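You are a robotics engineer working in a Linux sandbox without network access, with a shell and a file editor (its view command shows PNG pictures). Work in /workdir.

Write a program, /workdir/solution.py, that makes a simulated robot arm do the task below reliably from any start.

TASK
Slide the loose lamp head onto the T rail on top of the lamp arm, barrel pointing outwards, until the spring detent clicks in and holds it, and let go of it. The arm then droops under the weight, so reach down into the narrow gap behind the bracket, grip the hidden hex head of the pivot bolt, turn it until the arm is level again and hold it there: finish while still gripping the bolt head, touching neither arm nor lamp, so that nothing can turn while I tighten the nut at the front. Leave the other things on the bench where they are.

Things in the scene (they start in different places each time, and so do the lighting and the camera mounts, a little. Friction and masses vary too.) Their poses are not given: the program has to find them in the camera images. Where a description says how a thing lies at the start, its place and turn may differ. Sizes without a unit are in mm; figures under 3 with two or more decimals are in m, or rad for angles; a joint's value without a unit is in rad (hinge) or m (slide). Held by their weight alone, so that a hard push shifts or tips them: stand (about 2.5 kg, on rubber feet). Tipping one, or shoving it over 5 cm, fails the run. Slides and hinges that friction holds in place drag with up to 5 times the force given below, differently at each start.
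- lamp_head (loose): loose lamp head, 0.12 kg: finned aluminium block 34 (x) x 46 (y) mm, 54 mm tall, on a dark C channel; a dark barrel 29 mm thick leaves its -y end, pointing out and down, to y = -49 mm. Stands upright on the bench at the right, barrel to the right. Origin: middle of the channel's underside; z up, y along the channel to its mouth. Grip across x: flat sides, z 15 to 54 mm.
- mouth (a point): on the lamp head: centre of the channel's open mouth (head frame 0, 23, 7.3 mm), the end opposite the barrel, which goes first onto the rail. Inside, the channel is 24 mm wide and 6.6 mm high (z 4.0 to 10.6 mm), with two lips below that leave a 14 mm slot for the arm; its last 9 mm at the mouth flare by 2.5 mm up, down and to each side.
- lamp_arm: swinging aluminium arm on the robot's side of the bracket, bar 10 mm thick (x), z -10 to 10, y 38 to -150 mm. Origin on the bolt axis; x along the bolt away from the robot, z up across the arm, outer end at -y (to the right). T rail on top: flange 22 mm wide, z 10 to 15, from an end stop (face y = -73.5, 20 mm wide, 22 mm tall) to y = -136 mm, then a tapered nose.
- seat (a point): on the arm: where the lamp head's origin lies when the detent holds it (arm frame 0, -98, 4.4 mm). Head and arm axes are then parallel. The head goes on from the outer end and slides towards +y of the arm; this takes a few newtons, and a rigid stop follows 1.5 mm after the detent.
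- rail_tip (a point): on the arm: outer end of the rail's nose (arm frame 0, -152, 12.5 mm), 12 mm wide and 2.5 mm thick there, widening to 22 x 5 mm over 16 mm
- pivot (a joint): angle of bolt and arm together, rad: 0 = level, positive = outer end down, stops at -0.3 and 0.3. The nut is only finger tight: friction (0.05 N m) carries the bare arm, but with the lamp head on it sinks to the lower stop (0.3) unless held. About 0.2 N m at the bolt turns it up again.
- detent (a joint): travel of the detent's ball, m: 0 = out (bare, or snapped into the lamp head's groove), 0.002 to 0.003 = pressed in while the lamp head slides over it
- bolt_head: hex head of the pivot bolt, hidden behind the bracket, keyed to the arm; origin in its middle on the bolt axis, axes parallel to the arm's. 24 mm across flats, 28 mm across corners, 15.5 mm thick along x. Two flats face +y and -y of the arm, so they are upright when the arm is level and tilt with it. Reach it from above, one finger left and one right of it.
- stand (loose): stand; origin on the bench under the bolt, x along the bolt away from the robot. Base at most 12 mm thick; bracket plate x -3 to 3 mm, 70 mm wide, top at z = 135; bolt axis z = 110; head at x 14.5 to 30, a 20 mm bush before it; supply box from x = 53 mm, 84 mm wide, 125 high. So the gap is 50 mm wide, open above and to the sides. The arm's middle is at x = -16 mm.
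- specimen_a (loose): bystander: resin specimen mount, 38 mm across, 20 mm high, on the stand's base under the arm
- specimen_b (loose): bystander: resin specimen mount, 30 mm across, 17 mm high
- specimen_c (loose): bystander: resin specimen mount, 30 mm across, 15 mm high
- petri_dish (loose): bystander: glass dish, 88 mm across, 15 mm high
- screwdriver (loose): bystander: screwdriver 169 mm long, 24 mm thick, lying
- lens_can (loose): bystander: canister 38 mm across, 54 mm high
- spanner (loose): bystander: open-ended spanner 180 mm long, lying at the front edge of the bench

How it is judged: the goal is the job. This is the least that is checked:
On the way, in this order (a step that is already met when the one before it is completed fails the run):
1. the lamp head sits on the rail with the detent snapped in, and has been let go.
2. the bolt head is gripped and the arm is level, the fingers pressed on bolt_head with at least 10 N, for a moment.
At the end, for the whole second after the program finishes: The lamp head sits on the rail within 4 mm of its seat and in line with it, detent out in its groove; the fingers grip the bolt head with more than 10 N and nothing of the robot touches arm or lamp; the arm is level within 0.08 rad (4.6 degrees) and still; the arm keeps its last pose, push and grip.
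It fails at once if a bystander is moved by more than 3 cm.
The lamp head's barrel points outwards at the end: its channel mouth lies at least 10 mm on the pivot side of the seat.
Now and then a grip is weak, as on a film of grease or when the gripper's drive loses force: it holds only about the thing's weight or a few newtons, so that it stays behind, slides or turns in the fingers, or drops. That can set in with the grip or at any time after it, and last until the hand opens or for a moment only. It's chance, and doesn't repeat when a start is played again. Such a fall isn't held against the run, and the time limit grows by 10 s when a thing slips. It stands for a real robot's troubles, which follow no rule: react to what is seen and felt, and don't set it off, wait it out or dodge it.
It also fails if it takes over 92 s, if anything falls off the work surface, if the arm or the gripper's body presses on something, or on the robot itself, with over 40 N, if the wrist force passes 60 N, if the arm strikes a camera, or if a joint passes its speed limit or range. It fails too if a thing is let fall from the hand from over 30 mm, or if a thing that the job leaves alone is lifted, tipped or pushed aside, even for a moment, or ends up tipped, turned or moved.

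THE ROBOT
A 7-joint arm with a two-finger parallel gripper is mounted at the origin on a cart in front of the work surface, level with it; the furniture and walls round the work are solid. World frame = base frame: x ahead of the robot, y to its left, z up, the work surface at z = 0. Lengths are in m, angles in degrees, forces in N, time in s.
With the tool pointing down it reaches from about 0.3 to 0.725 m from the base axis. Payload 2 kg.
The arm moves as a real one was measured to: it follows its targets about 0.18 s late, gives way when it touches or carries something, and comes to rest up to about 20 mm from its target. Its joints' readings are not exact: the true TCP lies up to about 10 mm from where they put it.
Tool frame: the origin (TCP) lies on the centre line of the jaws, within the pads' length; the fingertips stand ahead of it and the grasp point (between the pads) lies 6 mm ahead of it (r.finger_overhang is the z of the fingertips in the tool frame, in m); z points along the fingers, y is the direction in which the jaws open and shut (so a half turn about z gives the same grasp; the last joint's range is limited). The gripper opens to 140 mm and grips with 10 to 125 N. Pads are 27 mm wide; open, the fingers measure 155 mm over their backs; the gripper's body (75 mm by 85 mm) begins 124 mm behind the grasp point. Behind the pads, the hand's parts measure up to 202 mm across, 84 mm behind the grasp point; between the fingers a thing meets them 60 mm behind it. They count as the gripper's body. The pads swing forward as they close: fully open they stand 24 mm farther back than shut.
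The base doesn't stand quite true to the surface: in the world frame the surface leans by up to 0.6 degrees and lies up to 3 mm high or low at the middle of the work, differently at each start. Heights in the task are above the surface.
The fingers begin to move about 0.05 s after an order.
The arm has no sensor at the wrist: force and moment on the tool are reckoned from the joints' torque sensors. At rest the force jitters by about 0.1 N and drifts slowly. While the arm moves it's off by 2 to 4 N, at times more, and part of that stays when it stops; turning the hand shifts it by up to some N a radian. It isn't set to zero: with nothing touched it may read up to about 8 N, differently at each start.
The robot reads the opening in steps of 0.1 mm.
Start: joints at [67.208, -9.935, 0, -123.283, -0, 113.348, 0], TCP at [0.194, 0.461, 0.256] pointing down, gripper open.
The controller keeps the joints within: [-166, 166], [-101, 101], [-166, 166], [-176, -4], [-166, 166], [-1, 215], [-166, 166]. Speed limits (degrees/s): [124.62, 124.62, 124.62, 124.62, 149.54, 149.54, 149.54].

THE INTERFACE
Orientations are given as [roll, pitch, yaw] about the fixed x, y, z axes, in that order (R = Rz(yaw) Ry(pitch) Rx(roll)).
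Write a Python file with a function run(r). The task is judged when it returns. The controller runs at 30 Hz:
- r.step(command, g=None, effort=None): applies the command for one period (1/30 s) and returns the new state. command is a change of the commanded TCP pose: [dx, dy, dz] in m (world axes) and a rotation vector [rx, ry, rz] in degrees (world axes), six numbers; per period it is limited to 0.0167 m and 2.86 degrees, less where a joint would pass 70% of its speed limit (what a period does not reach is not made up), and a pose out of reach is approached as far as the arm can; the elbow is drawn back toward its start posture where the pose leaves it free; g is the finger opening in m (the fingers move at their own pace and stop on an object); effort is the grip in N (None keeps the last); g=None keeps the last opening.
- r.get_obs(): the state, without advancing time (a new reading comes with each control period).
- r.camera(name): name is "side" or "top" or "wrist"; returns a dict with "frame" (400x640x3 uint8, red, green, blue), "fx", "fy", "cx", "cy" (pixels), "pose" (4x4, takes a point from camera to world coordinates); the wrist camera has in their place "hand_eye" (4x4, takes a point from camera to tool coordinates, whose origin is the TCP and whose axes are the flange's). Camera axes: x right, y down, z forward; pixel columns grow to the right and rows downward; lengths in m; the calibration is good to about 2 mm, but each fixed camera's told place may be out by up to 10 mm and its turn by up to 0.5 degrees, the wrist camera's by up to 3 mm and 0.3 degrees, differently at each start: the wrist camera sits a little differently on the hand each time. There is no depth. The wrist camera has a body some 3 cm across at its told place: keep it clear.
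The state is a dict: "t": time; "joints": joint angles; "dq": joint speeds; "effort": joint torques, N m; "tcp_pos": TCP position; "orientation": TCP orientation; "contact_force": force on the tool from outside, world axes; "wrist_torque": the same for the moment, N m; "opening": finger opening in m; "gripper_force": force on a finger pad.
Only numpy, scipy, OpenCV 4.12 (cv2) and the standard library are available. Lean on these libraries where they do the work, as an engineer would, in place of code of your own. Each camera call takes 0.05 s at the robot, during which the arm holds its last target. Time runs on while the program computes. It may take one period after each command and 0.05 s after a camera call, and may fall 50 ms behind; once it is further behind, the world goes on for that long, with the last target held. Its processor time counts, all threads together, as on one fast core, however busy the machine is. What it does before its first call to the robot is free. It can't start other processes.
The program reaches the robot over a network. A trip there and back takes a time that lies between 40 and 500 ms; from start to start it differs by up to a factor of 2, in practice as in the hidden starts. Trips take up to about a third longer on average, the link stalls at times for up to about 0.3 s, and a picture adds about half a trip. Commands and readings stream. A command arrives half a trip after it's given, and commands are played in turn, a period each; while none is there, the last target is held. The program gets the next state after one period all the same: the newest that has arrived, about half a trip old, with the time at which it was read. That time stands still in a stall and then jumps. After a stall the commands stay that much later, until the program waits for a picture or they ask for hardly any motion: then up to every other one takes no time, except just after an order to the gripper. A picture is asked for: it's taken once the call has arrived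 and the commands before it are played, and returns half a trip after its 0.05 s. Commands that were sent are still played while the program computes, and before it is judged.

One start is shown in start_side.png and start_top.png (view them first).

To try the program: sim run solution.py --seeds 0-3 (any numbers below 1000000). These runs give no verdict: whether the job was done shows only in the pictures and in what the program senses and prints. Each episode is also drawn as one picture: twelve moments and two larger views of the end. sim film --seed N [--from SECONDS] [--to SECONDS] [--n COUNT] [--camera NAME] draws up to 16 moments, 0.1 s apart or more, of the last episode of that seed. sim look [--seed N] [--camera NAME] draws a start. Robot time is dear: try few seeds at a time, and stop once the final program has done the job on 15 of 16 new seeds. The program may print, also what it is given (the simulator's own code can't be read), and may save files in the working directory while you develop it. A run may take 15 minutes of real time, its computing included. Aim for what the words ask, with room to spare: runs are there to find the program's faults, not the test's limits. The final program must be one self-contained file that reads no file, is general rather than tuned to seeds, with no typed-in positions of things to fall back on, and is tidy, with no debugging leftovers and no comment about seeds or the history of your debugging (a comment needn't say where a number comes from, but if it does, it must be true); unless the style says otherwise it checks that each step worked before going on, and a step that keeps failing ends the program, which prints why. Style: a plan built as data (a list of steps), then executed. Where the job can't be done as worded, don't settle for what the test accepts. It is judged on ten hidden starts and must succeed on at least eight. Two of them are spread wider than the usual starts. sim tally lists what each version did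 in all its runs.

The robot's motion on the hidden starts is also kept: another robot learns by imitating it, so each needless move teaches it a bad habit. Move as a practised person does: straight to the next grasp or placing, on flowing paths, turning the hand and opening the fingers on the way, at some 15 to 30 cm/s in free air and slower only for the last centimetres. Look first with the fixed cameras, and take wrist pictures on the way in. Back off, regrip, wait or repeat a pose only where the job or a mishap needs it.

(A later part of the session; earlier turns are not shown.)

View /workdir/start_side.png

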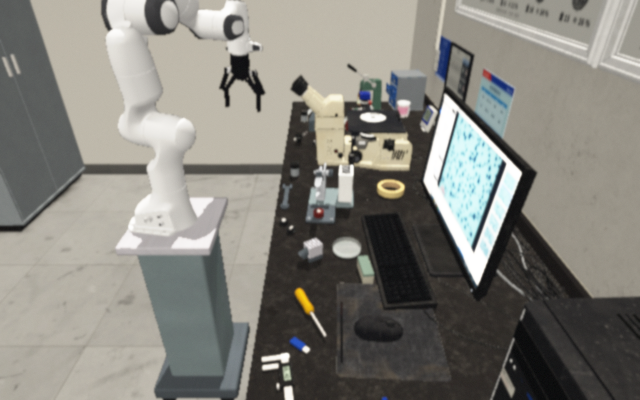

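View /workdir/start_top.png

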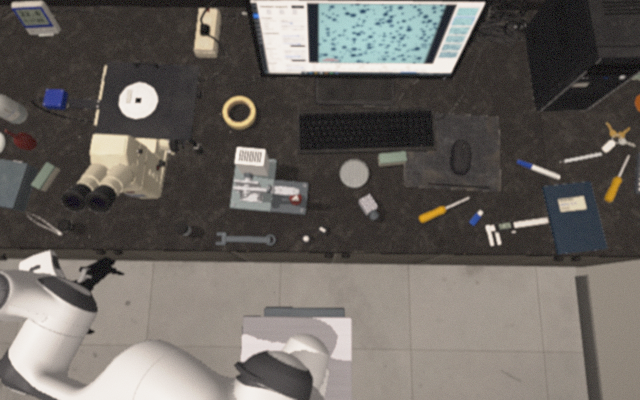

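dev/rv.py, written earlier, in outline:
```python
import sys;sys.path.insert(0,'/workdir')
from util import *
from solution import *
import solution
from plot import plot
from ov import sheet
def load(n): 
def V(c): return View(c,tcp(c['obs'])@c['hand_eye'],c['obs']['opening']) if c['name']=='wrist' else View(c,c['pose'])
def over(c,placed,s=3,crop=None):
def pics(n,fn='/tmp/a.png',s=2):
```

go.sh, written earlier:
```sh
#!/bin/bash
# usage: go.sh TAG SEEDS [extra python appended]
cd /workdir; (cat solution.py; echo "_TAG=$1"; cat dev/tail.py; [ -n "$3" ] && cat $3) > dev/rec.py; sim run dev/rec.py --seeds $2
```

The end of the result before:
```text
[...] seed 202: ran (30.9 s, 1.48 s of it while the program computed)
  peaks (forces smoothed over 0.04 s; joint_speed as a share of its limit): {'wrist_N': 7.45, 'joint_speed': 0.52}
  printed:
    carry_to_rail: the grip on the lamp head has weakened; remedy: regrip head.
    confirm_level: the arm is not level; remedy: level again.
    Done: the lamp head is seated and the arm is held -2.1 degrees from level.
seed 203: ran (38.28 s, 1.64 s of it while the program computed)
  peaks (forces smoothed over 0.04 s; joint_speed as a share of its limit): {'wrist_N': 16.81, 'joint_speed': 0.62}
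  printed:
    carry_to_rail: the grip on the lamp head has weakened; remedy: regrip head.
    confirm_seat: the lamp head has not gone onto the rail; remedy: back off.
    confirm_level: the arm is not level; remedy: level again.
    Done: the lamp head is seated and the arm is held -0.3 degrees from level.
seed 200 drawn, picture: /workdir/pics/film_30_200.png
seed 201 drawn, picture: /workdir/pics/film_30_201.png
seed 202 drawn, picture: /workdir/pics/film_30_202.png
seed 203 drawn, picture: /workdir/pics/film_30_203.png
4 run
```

```bash
cd /workdir && cp pics/film_30_203.png /tmp/f203.png; sim film --seed 203 --from 13 --to 21 --n 12 --camera wrist; dev/go.sh 12 201-203 | cut -c1-170
```

```text
picture: /workdir/pics/part_3_203.png
seed 201: ran (27.32 s, 1.43 s of it while the program computed)
  peaks (forces smoothed over 0.04 s; joint_speed as a share of its limit): {'wrist_N': 7.65, 'joint_speed': 0.4}
  printed:
          survey_stand (0.9239, <[559.5 160.5  -0. ] [0. 0. 0.]>)
          survey_head (0.9652, <[ 515.5 -206.7   -0. ] [0. 0. 0.]>)
          locate_head (0.5878, <[ 520.1 -219.7   -1.1] [-0.1 -0.3 -0.8]>)
      7.3 grip_head open 32.0 gf 81 F [ 1.6 -2.1 -0.8] held [ 1.56 -0.   42.41] on arm <[ -27.9 -367.2 -110. ] [-0.1 -0.2 -1.1]>
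          locate_held (0.7803, <[547.9 -55.8 143.8] [ 0.1 -0.3  0.4]>)
          acquire_stand (<[569.6 148.2  -2.3] [-0.7 -1.5  0.7]>, 0.025)
          locate_stand ((0.799, 0.7287), <[569.5 148.2  -2. ] [-0.4 -1.8  0.8]>, 0.02658)
      9.7 sight_rail open 32.0 gf 81 F [ 2.  -1.3  0.1] held [ 0.48  1.41 41.2 ] on arm <[  -3.6 -203.8   40.3] [-0.9  1.6 -0.4]>
          locate_held (0.7815, <[550.3 -45.9 107.1] [ 0.7 -1.4  0.6]>)
          locate_stand ((0.7564, 0.8447), <[569.2 150.6  -1. ] [-0.4 -1.8  0.8]>, 0.02799)
     11.6 line_up open 32.0 gf 81 F [ 1.2 -1.  -0.3] held [ 0.39  1.52 40.88] on arm <[  -2.4 -196.9    2.9] [-0.5  0.4 -0.3]>
          locate_held (0.7075, <[550.7  51.5 113.1] [ 1.  -2.   0.8]>)
          locate_stand ((0.8105, 0.7512), <[569.3 149.7   0.5] [-0.5 -1.9  0.5]>, 0.04709)
     16.0 confirm_seat open 32.0 gf 81 F [ 1.3 -0.2 -0.2] held [ 0.59  1.55 40.7 ] on arm <[  0.1 -98.8   7. ] [-1.2 -0.1  0.3]>
          locate_lamp ((0.8676, 0.7384, 0.5944), <[569.5 150.    1.5] [-0.2 -2.1  0.5]>, 0.2128, -0.0994)
     19.3 sight_bolt open 52.0 gf 0 F [1.7 0.9 0.6] held [ 0.59  1.55 40.7 ] on arm <[42.3  9.5 37. ] [-9.8  9.8 89.2]>
     21.6 grip_bolt open 21.4 gf 70 F [0.9 0.7 2.7] held [ 0.59  1.55 40.7 ] on arm <[ 42.3   1.5 -36.3] [-0.   0.2 89.7]>
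          locate_lamp ((0.8193, 0.6478, 0.6603), <[568.6 152.1   1.5] [-0.1 -1.9  0.6]>, 0.05513, -0.09986)
     23.9 confirm_level open 21.4 gf 70 F [2.6 2.6 0.3] held [ 0.59  1.55 40.7 ] on arm <[ 44.   -2.6 -34.7] [-3.1  2.3 89.8]>
    confirm_level: the arm is not level; remedy: level again.
          locate_lamp ((0.7799, 0.6201, 0.6597), <[568.6 152.2   1.8] [-0.1 -1.8  0.6]>, 0.002032, -0.1003)
     25.7 confirm_level open 21.4 gf 70 F [2.4 2.3 0.5] held [ 0.59  1.55 40.7 ] on arm <[ 44.2  -2.7 -34.7] [-3.3  2.2 89.9]>
    Done: the lamp head is seated and the arm is held +0.1 degrees from level.
    /workdir/dev/data/run_12_6967.pkl trip 0.33
seed 202: ran (38.37 s, 1.48 s of it while the program computed)
  peaks (forces smoothed over 0.04 s; joint_speed as a share of its limit): {'wrist_N': 10.98, 'joint_speed': 0.51}
  printed:
          survey_stand (0.9356, <[553.7 176.2  -0. ] [0. 0. 4.]>)
          survey_head (0.9676, <[ 495.  -204.2   -0. ] [ -0.  -0. -90.]>)
          locate_head (0.6942, <[ 491.2 -207.4    1.6] [ -0.   -0.2 -87.6]>)
      7.2 grip_head open 32.0 gf 80 F [ 0.1 -3.1  1.7] held [ 0.02 -0.   41.36] on arm <[ -69.1 -373.4 -110. ] [  0.    0.1 -91.8]>
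          locate_held (0.5995, <[553.5 -27.3 142.8] [   0.7   -0.4 -110.3]>)
          acquire_stand (<[558.7 170.4  -2.9] [-0.7 -1.   2.5]>, 0.025)
          locate_stand ((0.8035, 0.6503), <[558.7 170.4  -2.8] [-0.6 -1.   2.5]>, 0.02187)
      9.4 sight_rail open 32.0 gf 80 F [ 1.5 -3.1  0.5] held [ 2.25 -4.33 42.44] on arm <[   4.9 -198.1   37.9] [  -0.7   -0.3 -112.8]>
          locate_held (0.5577, <[547.1 -35.4 110.5] [ 0.8 -0.6  2.3]>)
          locate_stand ((0.8349, 0.5152), <[559.3 174.8  -2.8] [-0.7 -1.1  2.6]>, 0.02151)
     13.2 line_up open 32.0 gf 80 F [-2.3 -2.   2. ] held [ 2.49 -4.4  42.35] on arm <[  -3.6 -210.7    5.7] [ 0.2  0.4 -0.3]>
          locate_held (0.5684, <[547.8  -4.8 110. ] [ 0.5 -0.8  2.2]>)
          locate_stand ((0.2306, 0.1515), <[557.2 174.5  -4.6] [-0.7 -1.   2.7]>, 0.03037)
     16.6 confirm_seat open 32.0 gf 80 F [-2.4 -1.3  1.5] held [ 2.88 -4.44 42.58] on arm <[  -0.1 -179.9    8.1] [-0.5  0.1 -0.6]>
    confirm_seat: the lamp head has not gone onto the rail; remedy: back off.
          locate_held (0.5774, <[560.4 -32.7 130.4] [   0.2   -1.6 -111.9]>)
          acquire_stand (<[563.3 188.9  -2.6] [-0.6 -1.2 -0.1]>, 0.025)
          locate_stand ((0.7843, 0.7035), <[563.3 188.9  -2.4] [-0.5 -1.2 -0.1]>, 0.01703)
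     20.9 sight_rail open 32.0 gf 80 F [ 0.5 -3.6  1.1] held [ 3.28 -4.47 43.32] on arm <[  16.3 -222.2   24.8] [  -1.3   -1.3 -111.8]>
          locate_held (0.5724, <[543.5 -15.  110.6] [ 0.8 -0.9 -0.3]>)
          locate_stand ((0.7807, 0.5294), <[563.7 193.3  -2.5] [-0.5 -1.2  0. ]>, 0.01872)
     24.6 line_up open 32.0 gf 80 F [-1.4 -3.   0.5] held [ 3.45 -4.51 43.05] on arm <[  -1.9 -209.1    5.7] [ 0.2  0.3 -0.3]>
          locate_held (0.5816, <[540.2  97.8 111.8] [ 0.7 -0.7  0.1]>)
          locate_stand ((0.7919, 0.5875), <[564.1 193.8   0.2] [-0.4 -1.2  0.1]>, 0.02977)
     29.3 confirm_seat open 32.0 gf 80 F [-6.3 -3.4  3.5] held [ 3.57 -4.51 43.14] on arm <[ -5.6 -96.7   4.3] [-0.6  0.5 -0. ]>
          locate_lamp ((0.9011, 0.4387, 0.716), <[564.2 189.8   0.4] [-0.3 -1.4 -0.2]>, 0.01946, -0.09823)
     32.8 sight_bolt open 52.0 gf 0 F [-0.1 -3.1  3. ] held [ 3.57 -4.51 43.14] on arm <[47.9  4.  37. ] [  0.3  -2.5 -89.2]>
     34.8 grip_bolt open 21.2 gf 69 F [-0.7 -0.5  4.8] held [ 3.57 -4.51 43.14] on arm <[ 46.    8.5 -38. ] [  1.3  -1.3 -90. ]>
          locate_lamp ((0.8378, 0.648, 0.7194), <[563.  191.9   0.7] [-0.3 -1.5 -0. ]>, -0.003836, -0.09899)
     36.7 confirm_level open 21.2 gf 69 F [ 1.5 -2.2  3.1] held [ 3.57 -4.51 43.14] on arm <[ 47.4   6.6 -37.9] [  1.7  -1.2 -90. ]>
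    Done: the lamp head is seated and the arm is held -0.2 degrees from level.
    /workdir/dev/data/run_12_0896.pkl trip 0.36
seed 203: ran (28.03 s, 1.33 s of it while the program computed)
  peaks (forces smoothed over 0.04 s; joint_speed as a share of its limit): {'wrist_N': 6.92, 'joint_speed': 0.62}
  printed:
          survey_stand (0.9344, <[554.2 134.4   0. ] [ 0.  0. -4.]>)
          survey_head (0.9766, <[ 526.3 -252.7   -0. ] [ 0.  0. 50.]>)
          locate_head (0.6803, <[ 531.3 -271.     4.4] [-0.1  0.  47.5]>)
      7.7 grip_head open 32.1 gf 81 F [-0.9  7.9 -0.1] held [ 0.57 -0.   41.54] on arm <[  16.1 -386.9 -110. ] [ 0.2 -0.2 52.3]>
          locate_held (0.687, <[528.1 -87.8 147.8] [-0.6  0.3 -4.6]>)
          acquire_stand (<[565.7 111.6  -2.6] [-0.8 -1.7 -5.2]>, -0.075)
          locate_stand ((0.8376, 0.81), <[565.7 111.6  -2.9] [-0.8 -1.6 -5.2]>, -0.06487)
     10.0 sight_rail open 32.1 gf 81 F [ 2.4  7.2 -1.6] held [ 2.28  0.36 41.2 ] on arm <[   0.6 -206.1   25.1] [3.9 1.8 0.6]>
          locate_held (0.7149, <[528.3 -73.5 125.8] [-4.9 -0.8 -5.4]>)
          locate_stand ((0.8137, 0.7147), <[567.6 112.7  -0.9] [-0.9 -1.7 -5.3]>, -0.06759)
     11.9 line_up open 32.1 gf 81 F [ 2.3  7.8 -0.7] held [ 2.31  0.58 41.13] on arm <[  -2.2 -191.3    1.9] [-0.2  0.7 -0.1]>
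          locate_held (0.6141, <[538.6  19.4 122.8] [-4.8 -1.7 -5.5]>)
          locate_stand ((0.7812, 0.5224), <[567.3 113.1   1.3] [-0.9 -1.7 -5.3]>, -0.05404)
     16.5 confirm_seat open 32.1 gf 81 F [2.5 8.1 1.8] held [ 2.3   0.56 41.06] on arm <[ -0.3 -98.2   5.3] [-0.8 -0.2 -0.1]>
          locate_lamp ((0.7732, 0.5951, 0.7124), <[566.3 113.1   2. ] [-0.9 -1.7 -5.4]>, 0.006132, -0.09801)
     20.1 sight_bolt open 52.0 gf 0 F [-1.8  5.5  1.6] held [ 2.3   0.56 41.06] on arm <[44.8 -3.1 38.5] [-1.1  0.5 89.1]>
     22.2 grip_bolt open 22.2 gf 68 F [-3.2  7.1  3.7] held [ 2.3   0.56 41.06] on arm <[ 44.5   0.5 -37.3] [-0.5  0.  89.4]>
          locate_lamp ((0.7941, 0.6872, 0.743), <[566.1 114.    1.9] [-1.  -1.7 -5.3]>, 0.1221, -0.1004)
     24.2 confirm_level open 22.2 gf 68 F [-2.5  6.7  2.3] held [ 2.3   0.56 41.06] on arm <[ 44.9  -4.8 -36.9] [-6.   5.4 89.3]>
    confirm_level: the arm is not level; remedy: level again.
          locate_lamp ((0.7618, 0.7035, 0.6609), <[566.8 113.5   2.4] [-0.9 -1.8 -5.2]>, -0.003296, -0.1)
     26.3 confirm_level open 22.2 gf 68 F [-1.7  7.   0.6] held [ 2.3   0.56 41.06] on arm <[ 45.   -4.9 -36.9] [-6.1  5.4 89.5]>
    Done: the lamp head is seated and the arm is held -0.2 degrees from level.
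    /workdir/dev/data/run_12_7802.pkl trip 0.41
seed 201 drawn, picture: /workdir/pics/film_33_201.png
seed 202 drawn, picture: /workdir/pics/film_33_202.png
seed 203 drawn, picture: /workdir/pics/film_33_203.png
3 run
```

```bash
cd /workdir && python3 - <<'E'
import sys;sys.path.insert(0,'dev')
from rv import *
L,P,E=load('12_0896');print(E)
pics('12_0896')
np.set_printoptions(precision=1,suppress=True,linewidth=200)
for k in (0,1):
  j=[c for c in P if c['step']=='line_up'][k]['post'];A=np.linalg.inv(j['stand']@arm_pose(j['pivot']))
  n=[e[1] for e in E if e[0]=='slide_on'][k];f=lambda T:difference(A@T@j['held'],np.eye(4))*np.repeat([1e3,57.3],3)
  F0=L[n]['s']['contact_force']
  for i in range(n-12,n+(90 if k==0 else 110),3):
    l=L[i];print(i-n,l['step'][:6],f(pose_of(l['place']))[:3],f(tcp(l['s'])),A[:3,:3]@(l['s']['contact_force']-F0),A[:3,:3]@l['trim'][:3]*1e3)
E
```

View /tmp/a.png

View /workdir/pics/part_3_203.png

```text
[('survey', 0), ('approach_head', 0), ('reach_head', 121), ('grip_head', 153), ('carry_to_rail', 174), ('sight_rail', 217), ('line_up', 223), ('slide_on', 312), ('confirm_seat', 386), ('back_off', 392), ('sight_rail', 492), ('line_up', 498), ('slide_on', 586), ('confirm_seat', 702), ('let_go', 708), ('approach_bolt', 714), ('sight_bolt', 784), ('reach_bolt', 790), ('grip_bolt', 824), ('level_arm', 845), ('confirm_level', 869)]
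-12 line_u [  -1.2 -207.1    5.2] [  -3.9 -210.5    7.9    0.2    0.4   -7.9] [-0.5 -0.1  0.1] [-0.5 -4.5  0.1]
-9 line_u [  -1.2 -207.1    5.2] [  -3.9 -210.6    7.     0.2    0.5   -4.8] [ 0.5 -1.1 -0. ] [-0.5 -4.3  0.1]
-6 line_u [  -1.2 -207.1    5.2] [  -3.9 -210.6    6.4    0.2    0.5   -2.6] [-0.1 -0.5 -0.1] [-0.4 -4.2  0.1]
-3 line_u [  -1.2 -207.1    5.2] [  -3.9 -210.6    5.9    0.2    0.5   -1. ] [ 0.2 -1.3  0.1] [-0.4 -4.2  0.1]
0 slide_ [  -1.2 -207.1    5.2] [  -3.6 -210.7    5.7    0.2    0.4   -0.3] [0. 0. 0.] [-0.2 -3.9  0. ]
3 slide_ [  -0.7 -206.3    5.2] [  -3.6 -210.7    5.7    0.2    0.4   -0.3] [ 0.   0.1 -0.1] [ 0.2 -3.1 -0. ]
6 slide_ [  -0.1 -205.1    5.2] [  -3.6 -210.6    5.7    0.2    0.4   -0.3] [ 0.   0.1 -0.1] [ 0.6 -2.6 -0. ]
9 slide_ [   0.  -203.8    5.2] [  -3.6 -210.7    5.7    0.2    0.4   -0.3] [ 0.1  0.1 -0.1] [ 0.8 -2.2 -0.1]
12 slide_ [   0.  -202.     5.2] [  -3.6 -210.7    5.7    0.2    0.4   -0.3] [ 0.   0.1 -0.1] [ 1.  -1.9 -0.1]
15 slide_ [   0.  -199.5    5.2] [  -3.4 -210.5    5.7    0.2    0.4   -0.3] [ 0.1 -0.8  0.3] [ 1.1 -1.6 -0.1]
18 slide_ [   0.  -196.3    5.2] [  -2.6 -209.     5.8    0.2    0.3   -0.1] [-0.2 -1.9 -0.2] [ 1.3 -1.3 -0.1]
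21 slide_ [   0.  -192.4    5.2] [  -1.7 -206.5    5.7    0.2    0.2    0.1] [-0.6 -0.9 -0.1] [ 1.5 -1.1 -0.2]
24 slide_ [   0.  -187.9    5.2] [  -1.1 -203.7    5.6    0.2    0.2    0.3] [-0.6 -1.5  0.1] [ 1.5 -1.3 -0.2]
27 slide_ [   0.  -182.9    5.2] [  -0.8 -201.3    5.5    0.2    0.2    0.3] [-0.7 -1.9  0.3] [ 1.6 -1.4 -0.2]
30 slide_ [   0.  -177.4    5.2] [  -0.5 -198.7    5.4    0.2    0.1    0.4] [-0.4 -1.2 -0.4] [ 1.6 -1.4 -0.2]
33 slide_ [   0.  -171.5    5.2] [  -0.2 -195.7    5.3    0.2    0.1    0.4] [-0.4 -1.6 -0.1] [ 1.5 -1.4 -0.2]
36 slide_ [   0.  -165.4    5.2] [   0.2 -191.2    5.1    0.2    0.1    0.4] [ 1.  -1.6 -1.3] [ 1.5 -1.4 -0.2]
39 slide_ [   0.  -159.     5.2] [   0.5 -186.5    5.     0.2    0.1    0.3] [-1.3 -1.3 -0.9] [ 1.5 -1.3 -0.2]
42 slide_ [   0.  -152.6    5.2] [   0.8 -182.     4.9    0.2    0.1    0.3] [-0.7 -1.3  0. ] [ 1.4 -1.4 -0.2]
45 slide_ [   0.  -146.1    5.2] [   1.1 -177.1    4.8    0.2    0.1    0.3] [-0.6 -2.1 -1. ] [ 1.3 -1.4 -0.1]
48 slide_ [   0.  -139.7    5.2] [   1.3 -172.9    4.8   -0.1    0.1    0.3] [ 0.1 -3.7 -1.1] [ 1.2 -1.4 -0.1]
51 slide_ [   0.  -133.4    5.2] [   1.3 -172.6    5.    -0.6    0.1    0.3] [ 0.1 -4.6 -0.9] [ 1.1 -1.1 -0.1]
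54 slide_ [   0.  -127.4    5.2] [   1.3 -172.3    5.2   -0.9    0.1    0.2] [ 0.4 -6.9 -0.6] [ 1.  -0.1 -0.1]
57 slide_ [   0.  -124.     5.2] [   1.4 -171.8    5.4   -1.4    0.1    0.2] [-0.  -8.9  0.1] [-0.4 -4.2  0.1]
60 slide_ [   0.  -130.3    5.2] [   1.5 -171.3    5.6   -1.8    0.1    0.2] [ -0.5 -11.3  -0.2] [-0.4 -4.2  0.1]
63 slide_ [   0.  -142.1    5.2] [   1.3 -169.7    5.7   -2.1    0.     0.2] [ -1.3 -12.   -0.8] [-0.4 -4.2  0.1]
66 slide_ [   0.  -155.7    5.2] [   0.8 -165.1    5.7   -2.2    0.     0.2] [ -1.8 -13.7  -0.2] [-0.4 -4.2  0.1]
69 slide_ [   0.  -166.8    5.2] [   0.3 -158.7    5.5   -2.2    0.     0.2] [ -2.6 -11.8   0.8] [-0.4 -4.2  0.1]
72 slide_ [   0.  -171.8    5.2] [  -0.  -153.     5.2   -2.2    0.1    0.5] [-1.5 -7.4 -0.4] [-0.4 -4.2  0.1]
75 confir [   0.  -171.9    5.2] [  -0.1 -153.4    5.1   -2.1    0.1    0.4] [-0.2 -2.8 -0.4] [-0.4 -4.2  0.1]
78 confir [   0.  -171.9    5.2] [  -0.4 -154.8    5.    -1.4    0.1    0.2] [-1.1  1.1 -0.6] [-0.4 -4.2  0.1]
81 back_o [  -0.  -172.4    5.2] [  -1.5 -180.5    5.1   -0.4    0.2   -0.4] [-0.2  0.8 -0.3] [-0.2 -2.7  0. ]
84 back_o [  -0.1 -174.9    5. ] [  -1.5 -180.5    5.1   -0.4    0.2   -0.4] [-0.1  0.7 -0.1] [ 0.  -1.1  0. ]
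87 back_o [  -0.2 -179.1    4.6] [  -1.5 -180.5    5.1   -0.4    0.2   -0.4] [-0.3  0.7 -0.1] [ 0.2 -0.1  0. ]
-12 line_u [  -0.9 -207.1    5.9] [  -1.2 -210.2    7.2    0.1    0.3   -8.2] [-1.1  1.2  1.3] [-0.8 -0.9  0.2]
-9 line_u [  -0.9 -207.1    5.9] [  -1.6 -209.8    6.6    0.2    0.3   -5. ] [-1.1  0.1  1.8] [-0.7 -0.8  0.2]
-6 line_u [  -0.9 -207.1    5.9] [  -1.9 -209.6    6.1    0.2    0.3   -2.8] [-1.1  0.4 -0.1] [-0.7 -0.7  0.2]
-3 line_u [  -0.9 -207.1    5.9] [  -2.  -209.4    5.8    0.2    0.3   -1.2] [-1.  -0.1  0.3] [-0.7 -0.7  0.2]
0 slide_ [  -0.9 -207.1    5.9] [  -1.9 -209.1    5.7    0.2    0.3   -0.3] [0. 0. 0.] [-0.7 -0.6  0.2]
3 slide_ [  -0.5 -206.3    5.6] [  -1.9 -209.1    5.7    0.2    0.3   -0.3] [ 0. -0. -0.] [-0.5 -0.2  0.2]
6 slide_ [  -0.1 -205.1    5.3] [  -1.9 -209.1    5.7    0.2    0.3   -0.3] [ 0. -0. -0.] [-0.4  0.1  0.2]
9 slide_ [   0.  -203.8    5.2] [  -1.9 -209.1    5.7    0.2    0.3   -0.3] [-0.  -0.  -0.1] [-0.4  0.3  0.2]
12 slide_ [   0.  -202.     5.2] [  -1.9 -209.1    5.7    0.2    0.3   -0.3] [-0.  -0.  -0.1] [-0.3  0.5  0.3]
15 slide_ [   0.  -199.5    5.2] [  -1.8 -208.8    5.7    0.2    0.3   -0.3] [-0.2 -0.4  0.6] [-0.3  0.6  0.3]
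18 slide_ [   0.  -196.3    5.2] [  -1.5 -207.5    5.7    0.2    0.3   -0.2] [-1.5 -0.1  0.4] [-0.2  0.7  0.3]
21 slide_ [   0.  -192.4    5.2] [  -1.1 -204.9    5.8    0.2    0.2    0.1] [-1.5  0.1  1.8] [-0.1  0.7  0.2]
24 slide_ [   0.  -187.9    5.2] [  -0.9 -202.2    5.8    0.2    0.2    0.3] [-1.5 -0.7  0.9] [-0.   0.6  0.2]
27 slide_ [   0.  -182.9    5.2] [  -0.7 -199.2    5.7    0.2    0.2    0.4] [-0.7  0.8  1.6] [0.  0.6 0.1]
30 slide_ [   0.  -177.4    5.2] [  -0.7 -196.8    5.6    0.2    0.2    0.4] [-1.9 -0.3  0.9] [0.  0.6 0.1]
33 slide_ [   0.  -171.5    5.2] [  -0.8 -193.4    5.3    0.2    0.1    0.4] [-1.6  0.2  0.8] [0.1 0.6 0.1]
36 slide_ [   0.  -165.4    5.2] [  -0.8 -189.6    5.2    0.2    0.1    0.4] [-1.8  0.3  1. ] [0.1 0.6 0.1]
39 slide_ [   0.  -159.     5.2] [  -0.7 -185.     5.1    0.2    0.1    0.4] [-0.6 -0.3  1.2] [0.2 0.6 0.1]
42 slide_ [   0.  -152.6    5.2] [  -0.8 -179.9    5.1    0.2    0.1    0.3] [-0.8 -0.8  0.8] [0.2 0.6 0.1]
45 slide_ [   0.  -146.1    5.2] [  -0.9 -174.8    5.     0.2    0.1    0.3] [-1.4  0.1  0.9] [0.3 0.6 0.1]
48 slide_ [   0.  -139.7    5.2] [  -1.  -171.2    5.    -0.1    0.1    0.4] [-0.5 -3.5  1.3] [0.3 0.6 0.1]
51 slide_ [   0.  -133.4    5.2] [  -0.9 -170.8    5.    -0.6    0.     0.3] [ 0.1 -5.1  1.4] [0.4 0.7 0.1]
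54 slide_ [   0.  -127.4    5.2] [  -0.8 -170.3    5.1   -0.9   -0.     0.3] [-0.6 -5.8  2. ] [0.5 1.5 0.1]
57 slide_ [   0.  -121.7    5.2] [  -2.5 -165.5    4.6   -1.1    0.2    0.3] [-3.7 -3.   2.6] [0.5 2.8 0.1]
60 slide_ [   0.  -116.5    5.2] [  -4.1 -154.4    4.2   -1.     0.3    0.4] [-3.  -0.1  2.6] [0.8 3.9 0.2]
63 slide_ [   0.  -111.8    5.2] [  -5.  -143.7    4.6   -1.     0.4    0.5] [-2.6  0.2  1.9] [1.3 4.2 0.3]
66 slide_ [   0.  -107.6    5.2] [  -5.1 -134.9    4.9   -1.     0.3    0.5] [-2.2 -0.2  1.2] [1.8 3.9 0.3]
69 slide_ [   0.  -104.1    5.2] [  -5.1 -128.5    5.    -0.9    0.2    0.5] [-3.2 -0.6  1.7] [2.2 3.6 0.3]
72 slide_ [   0.  -101.2    5.2] [  -5.1 -121.2    5.3   -0.8    0.2    0.4] [-3.  -1.2  1.4] [2.6 3.5 0.3]
75 slide_ [  0.  -99.    5.2] [  -5.1 -114.3    5.4   -0.5    0.1    0.3] [-2.5 -1.6  1.9] [3.1 3.5 0.2]
78 slide_ [  0.  -97.7   5.2] [  -5.1 -108.2    5.6   -0.3    0.1    0.2] [-2.2 -0.3  2. ] [3.5 3.6 0.2]
81 slide_ [  0.  -97.    5.2] [  -5.1 -102.     5.9    0.1    0.2    0.1] [-3.  -0.1  1.8] [4.  3.6 0.2]
84 slide_ [  0.  -97.    5.2] [ -5.2 -96.5   5.9   0.4   0.2   0. ] [-2.9  0.3  1.1] [4.6 3.4 0.1]
87 slide_ [  0.  -97.    5.2] [ -5.2 -96.1   5.8   0.3   0.3  -0. ] [-4.4 -1.7  2. ] [5.2 2.9 0.1]
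90 slide_ [  0.  -97.    5.2] [ -5.2 -96.    5.8   0.3   0.3  -0.1] [-3.6 -2.9  1.9] [5.7 2.8 0. ]
93 slide_ [  0.  -97.    5.2] [ -5.2 -96.    5.8   0.3   0.4  -0.1] [-3.8 -3.5  1.9] [6.3 3.  0. ]
96 slide_ [  0.  -97.    5.2] [ -5.2 -96.    5.8   0.3   0.4  -0.1] [-4.1 -3.5  1.6] [ 6.9  3.  -0. ]
99 slide_ [  0.  -97.    5.2] [ -5.2 -96.    5.8   0.3   0.5  -0.1] [-3.9 -3.7  1.9] [ 7.5  3.  -0.1]
102 slide_ [  0.  -97.    5.2] [ -5.1 -96.    5.8   0.3   0.5  -0.1] [-4.2 -3.6  2.2] [ 8.1  2.8 -0.1]
105 slide_ [  0.  -97.    5.2] [ -5.1 -95.9   5.8   0.3   0.5  -0.1] [-4.1 -4.1  2.3] [ 8.7  2.7 -0.2]
108 slide_ [  0.  -97.    5.2] [ -5.1 -95.9   5.9   0.2   0.5  -0. ] [-4.6 -4.7  2.9] [-0.7 -0.7  0.2]
```

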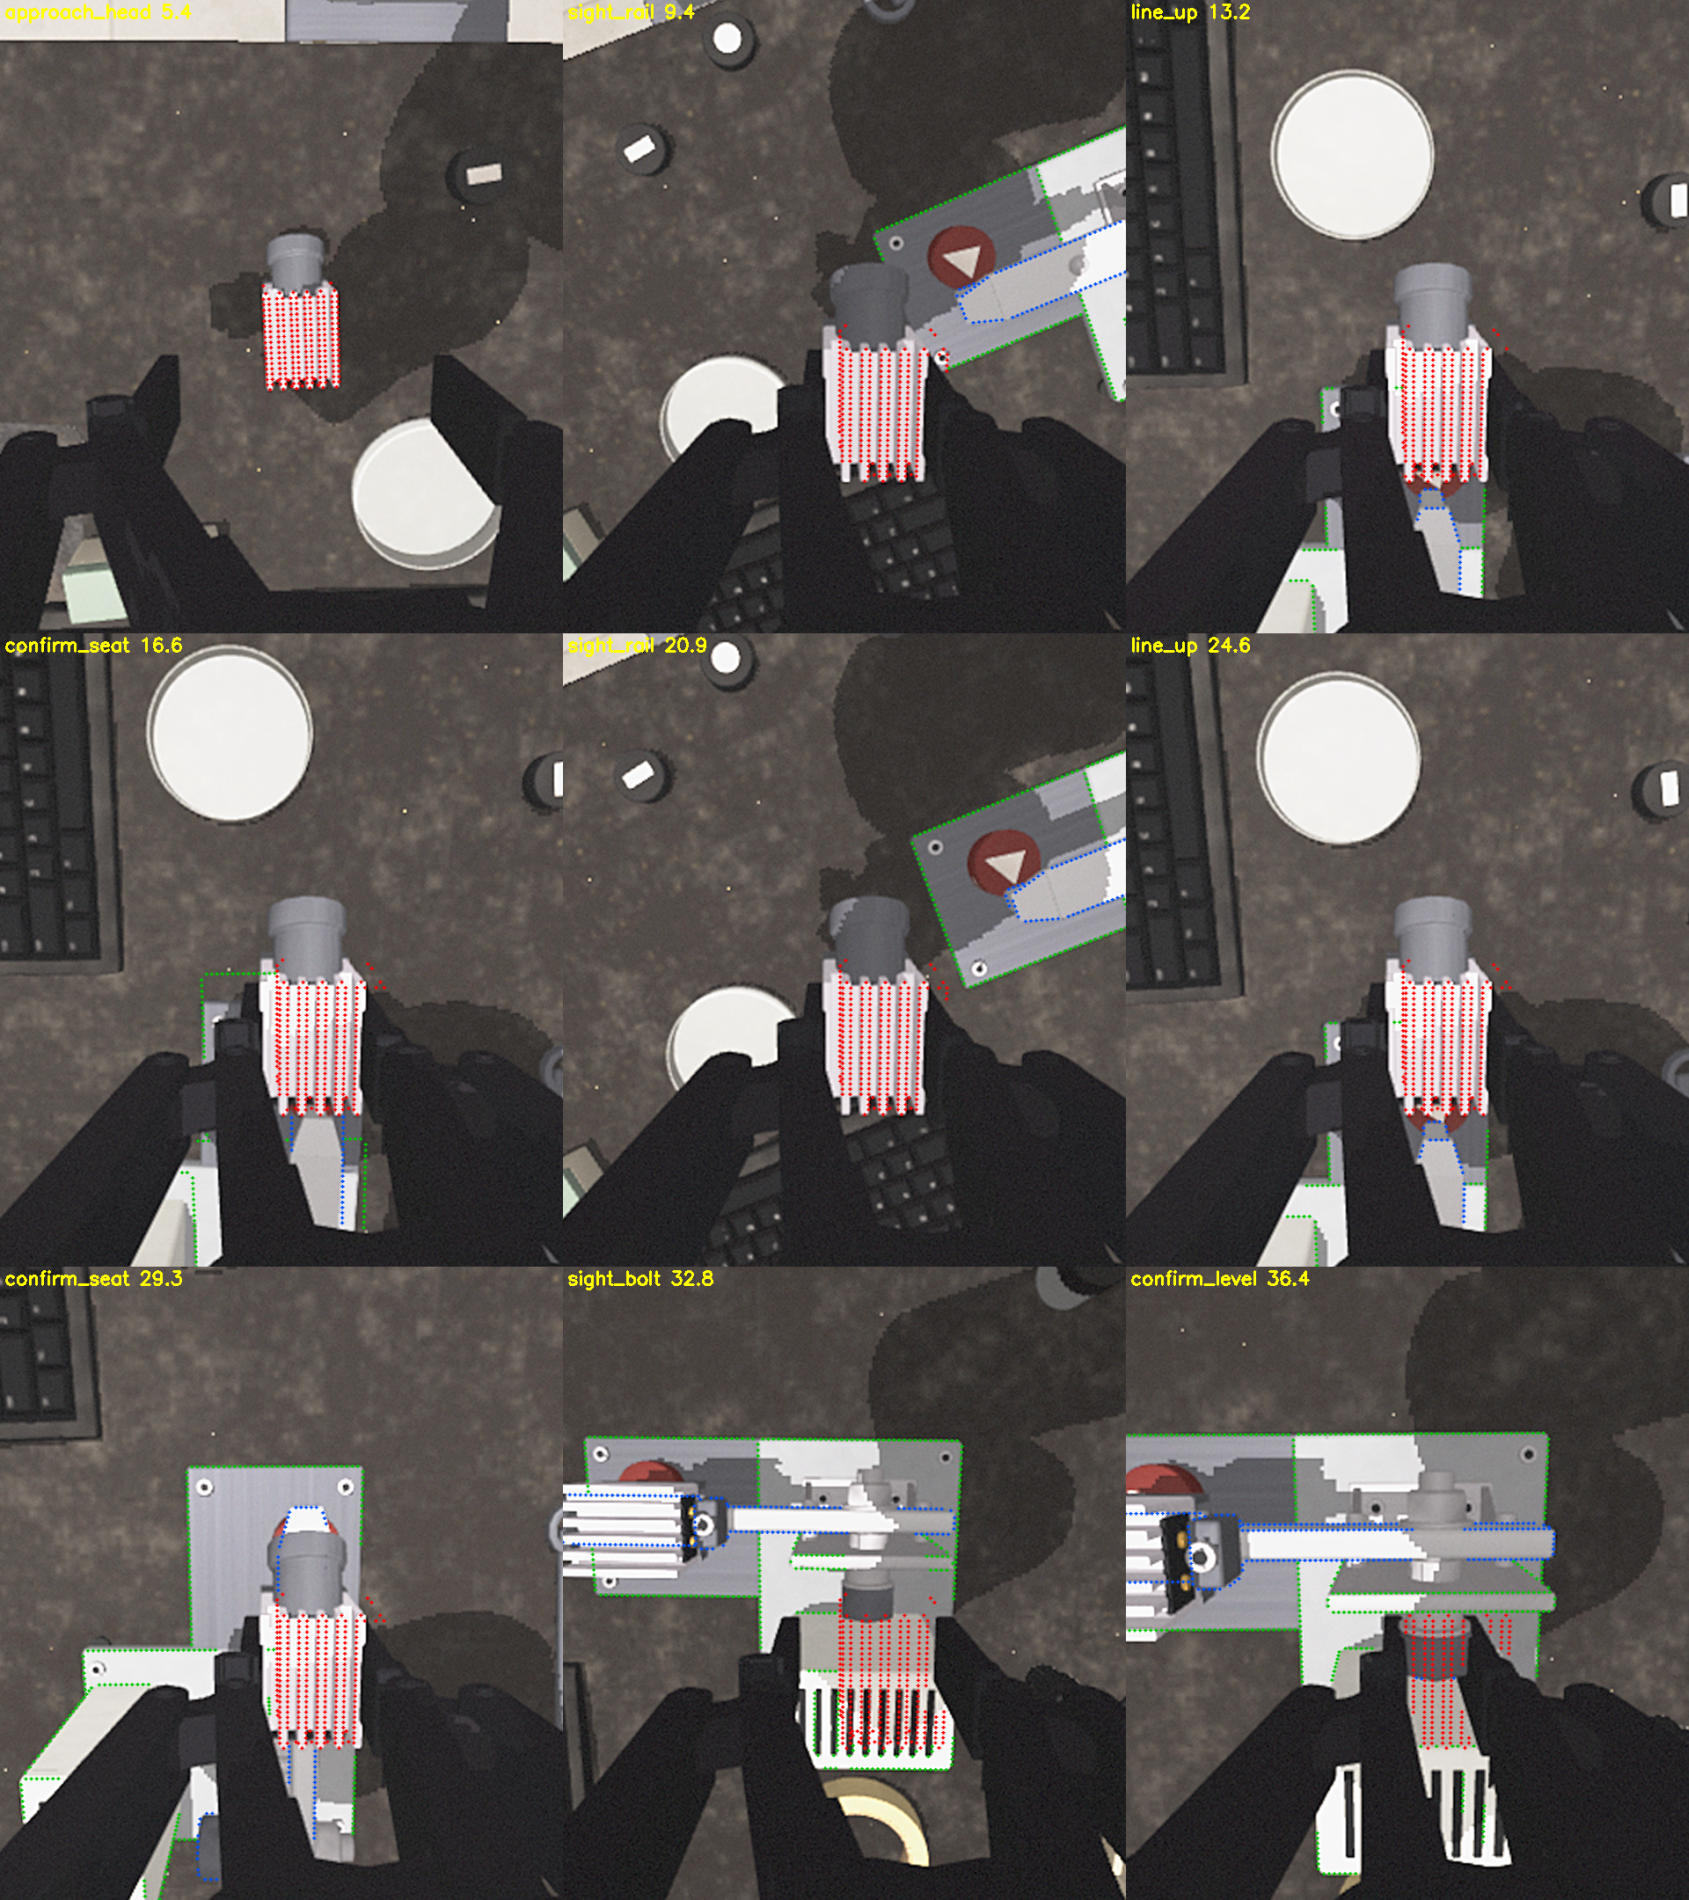

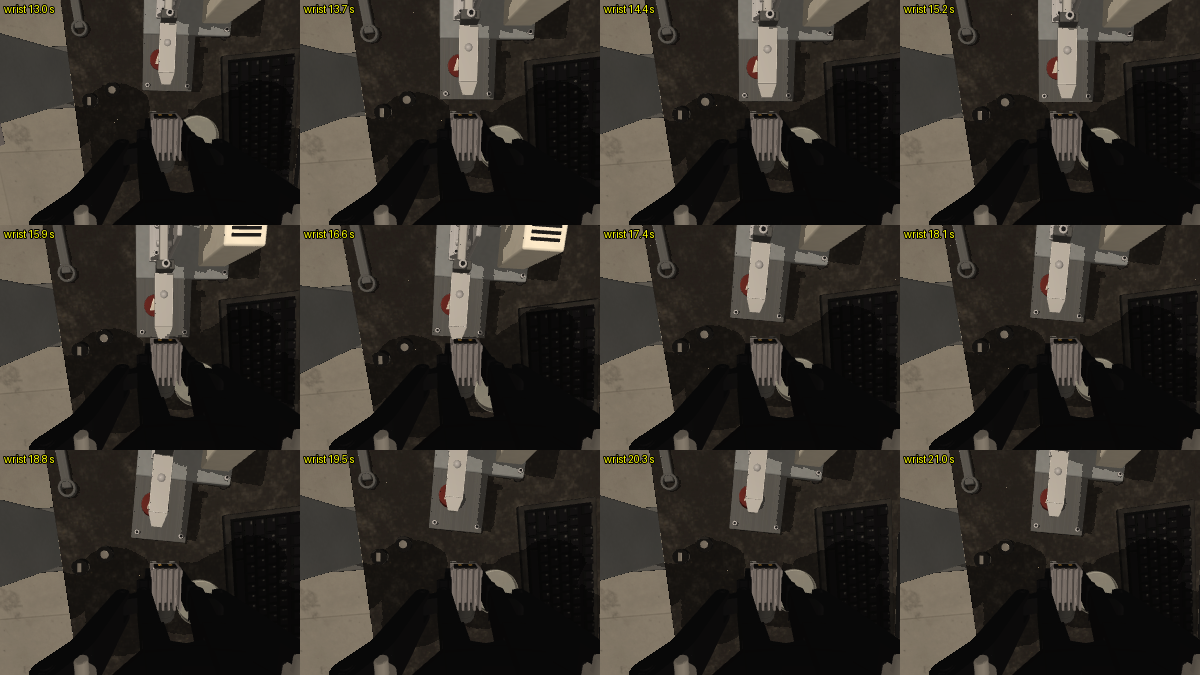

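```bash
cd /workdir && cat > dev/t6.py <<'E'
import os;os.environ['OMP_NUM_THREADS']='1';os.environ['OPENBLAS_NUM_THREADS']='1'
from rv import *
import glob,time,multiprocessing as mp
cv2.setNumThreads(1)
def one(a):
    fn,k=a
    L,P,E=pickle.load(open(fn,'rb'));c=P[k];v=V(c);T=tcp(c['obs']);ref=c['post']['held'].copy()
    if '12_0896' in fn: ref[1,3]+=.0063
    rng=np.random.default_rng(k);bad=[];qs=[];t=time.process_time()
    for i in range(12):
        g=ref.copy();d=rng.uniform(-1,1,3)*[5,4.5,4]*1e-3;g[:3,3]+=d
        g=g@about(HEAD_TOP,np.r_[0,0,0,rng.normal(0,.012,3)])
        q,h=locate_held(v,T@g);e=difference(np.linalg.inv(T)@h,ref)*np.repeat([1e3,57.3],3)
        if abs(e[:2]).max()>1.5 or abs(e[2])>2.5 or abs(e[3:]).max()>2.5: bad.append('q%.2f d%s e%s'%(q,(d*1e3).round(),e.round()))
        else: qs.append(q)
    return '%s %s side %d q %.2f-%.2f cpu %.2f bad %d %s'%(fn[-12:],c['step'],c['post']['side'],min(qs,default=0),max(qs,default=0),(time.process_time()-t)/12,len(bad),bad[:2])
jobs=[]
for fn in sorted(glob.glob('data/run_*.pkl')):
    if '_6_' in fn: continue
    L,P,E=pickle.load(open(fn,'rb'));seen=set()
    for k,c in enumerate(P):
        if c['step'] in('sight_rail',) and 'post' in c and 'side' in c['post'] and not ('2_5571' in fn) and c['post']['side'] not in seen: jobs.append((fn,k));seen.add(c['post']['side'])
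with mp.Pool(8) as p:
    for r in p.imap(one,jobs): print(r)
E
cd dev; nproc; python3 t6.py
```

```text
4
_10_9229.pkl sight_rail side 1 q 0.59-0.64 cpu 0.03 bad 0 []
_10_9229.pkl sight_rail side -1 q 0.75-0.86 cpu 0.03 bad 1 ['q0.73 d[ 2. -2. -3.] e[-1. -7. -1.  1. -0.  0.]']
_11_2858.pkl sight_rail side -1 q 0.74-0.77 cpu 0.03 bad 4 ['q0.62 d[-3. -4. -2.] e[-0. -7. -1.  1. -0. -0.]', 'q0.65 d[-1. -3. -1.] e[ 0. -6. -0.  0.  0. -0.]']
_12_0896.pkl sight_rail side -1 q 0.62-0.68 cpu 0.03 bad 2 ['q0.65 d[-3. -4. -2.] e[-0. -7. -0.  1. -0. -0.]', 'q0.58 d[-4. -4.  2.] e[ 0. -6.  1.  0. -0. -0.]']
_12_6967.pkl sight_rail side 1 q 0.74-0.79 cpu 0.03 bad 0 []
_12_7802.pkl sight_rail side 1 q 0.61-0.72 cpu 0.03 bad 1 ['q0.61 d[-3. -4. -2.] e[-0. -6. -1. -1.  0.  0.]']
n_2_0818.pkl sight_rail side 1 q 0.63-0.66 cpu 0.03 bad 0 []
n_2_1810.pkl sight_rail side 1 q 0.62-0.70 cpu 0.03 bad 0 []
n_2_5836.pkl sight_rail side 1 q 0.74-0.78 cpu 0.03 bad 0 []
n_3_3181.pkl sight_rail side 1 q 0.69-0.74 cpu 0.03 bad 0 []
n_3_4241.pkl sight_rail side -1 q 0.66-0.70 cpu 0.03 bad 3 ['q0.62 d[-3. -4. -2.] e[-0. -7. -0.  1. -0. -0.]', 'q0.61 d[-4. -4.  2.] e[ 0. -6.  0.  0. -0. -0.]']
n_3_5571.pkl sight_rail side -1 q 0.71-0.75 cpu 0.03 bad 4 ['q0.65 d[-3. -4. -2.] e[-0. -7. -1.  1. -0. -0.]', 'q0.67 d[-1. -3. -1.] e[ 0. -6. -0.  0.  0. -0.]']
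n_3_8022.pkl sight_rail side -1 q 0.62-0.65 cpu 0.03 bad 4 ['q0.58 d[-3. -4. -2.] e[-0. -7. -1.  1. -0.  0.]', 'q0.58 d[-1. -3. -1.] e[ 0. -6. -1.  0.  0.  0.]']
n_7_0333.pkl sight_rail side 1 q 0.71-0.78 cpu 0.03 bad 0 []
n_7_2858.pkl sight_rail side -1 q 0.74-0.77 cpu 0.03 bad 4 ['q0.64 d[-3. -4. -2.] e[-0. -7. -0.  1. -0. -0.]', 'q0.66 d[-1. -3. -1.] e[ 0. -6. -0.  0.  0. -0.]']
n_7_6349.pkl sight_rail side 1 q 0.74-0.77 cpu 0.03 bad 0 []
n_7_7892.pkl sight_rail side 1 q 0.59-0.66 cpu 0.03 bad 0 []
n_7_9229.pkl sight_rail side 1 q 0.59-0.69 cpu 0.03 bad 0 []
n_7_9625.pkl sight_rail side 1 q 0.72-0.77 cpu 0.03 bad 0 []
n_8_6349.pkl sight_rail side 1 q 0.64-0.76 cpu 0.03 bad 0 []
n_9_7892.pkl sight_rail side 1 q 0.61-0.68 cpu 0.03 bad 0 []
n_9_7892.pkl sight_rail side -1 q 0.52-0.53 cpu 0.09 bad 2 ['q0.49 d[ 4.  4. -4.] e[-1.  2. -2. -1. -1. -0.]', 'q0.47 d[-5.  3.  4.] e[ 1. -0.  3. -0.  0.  0.]']
```

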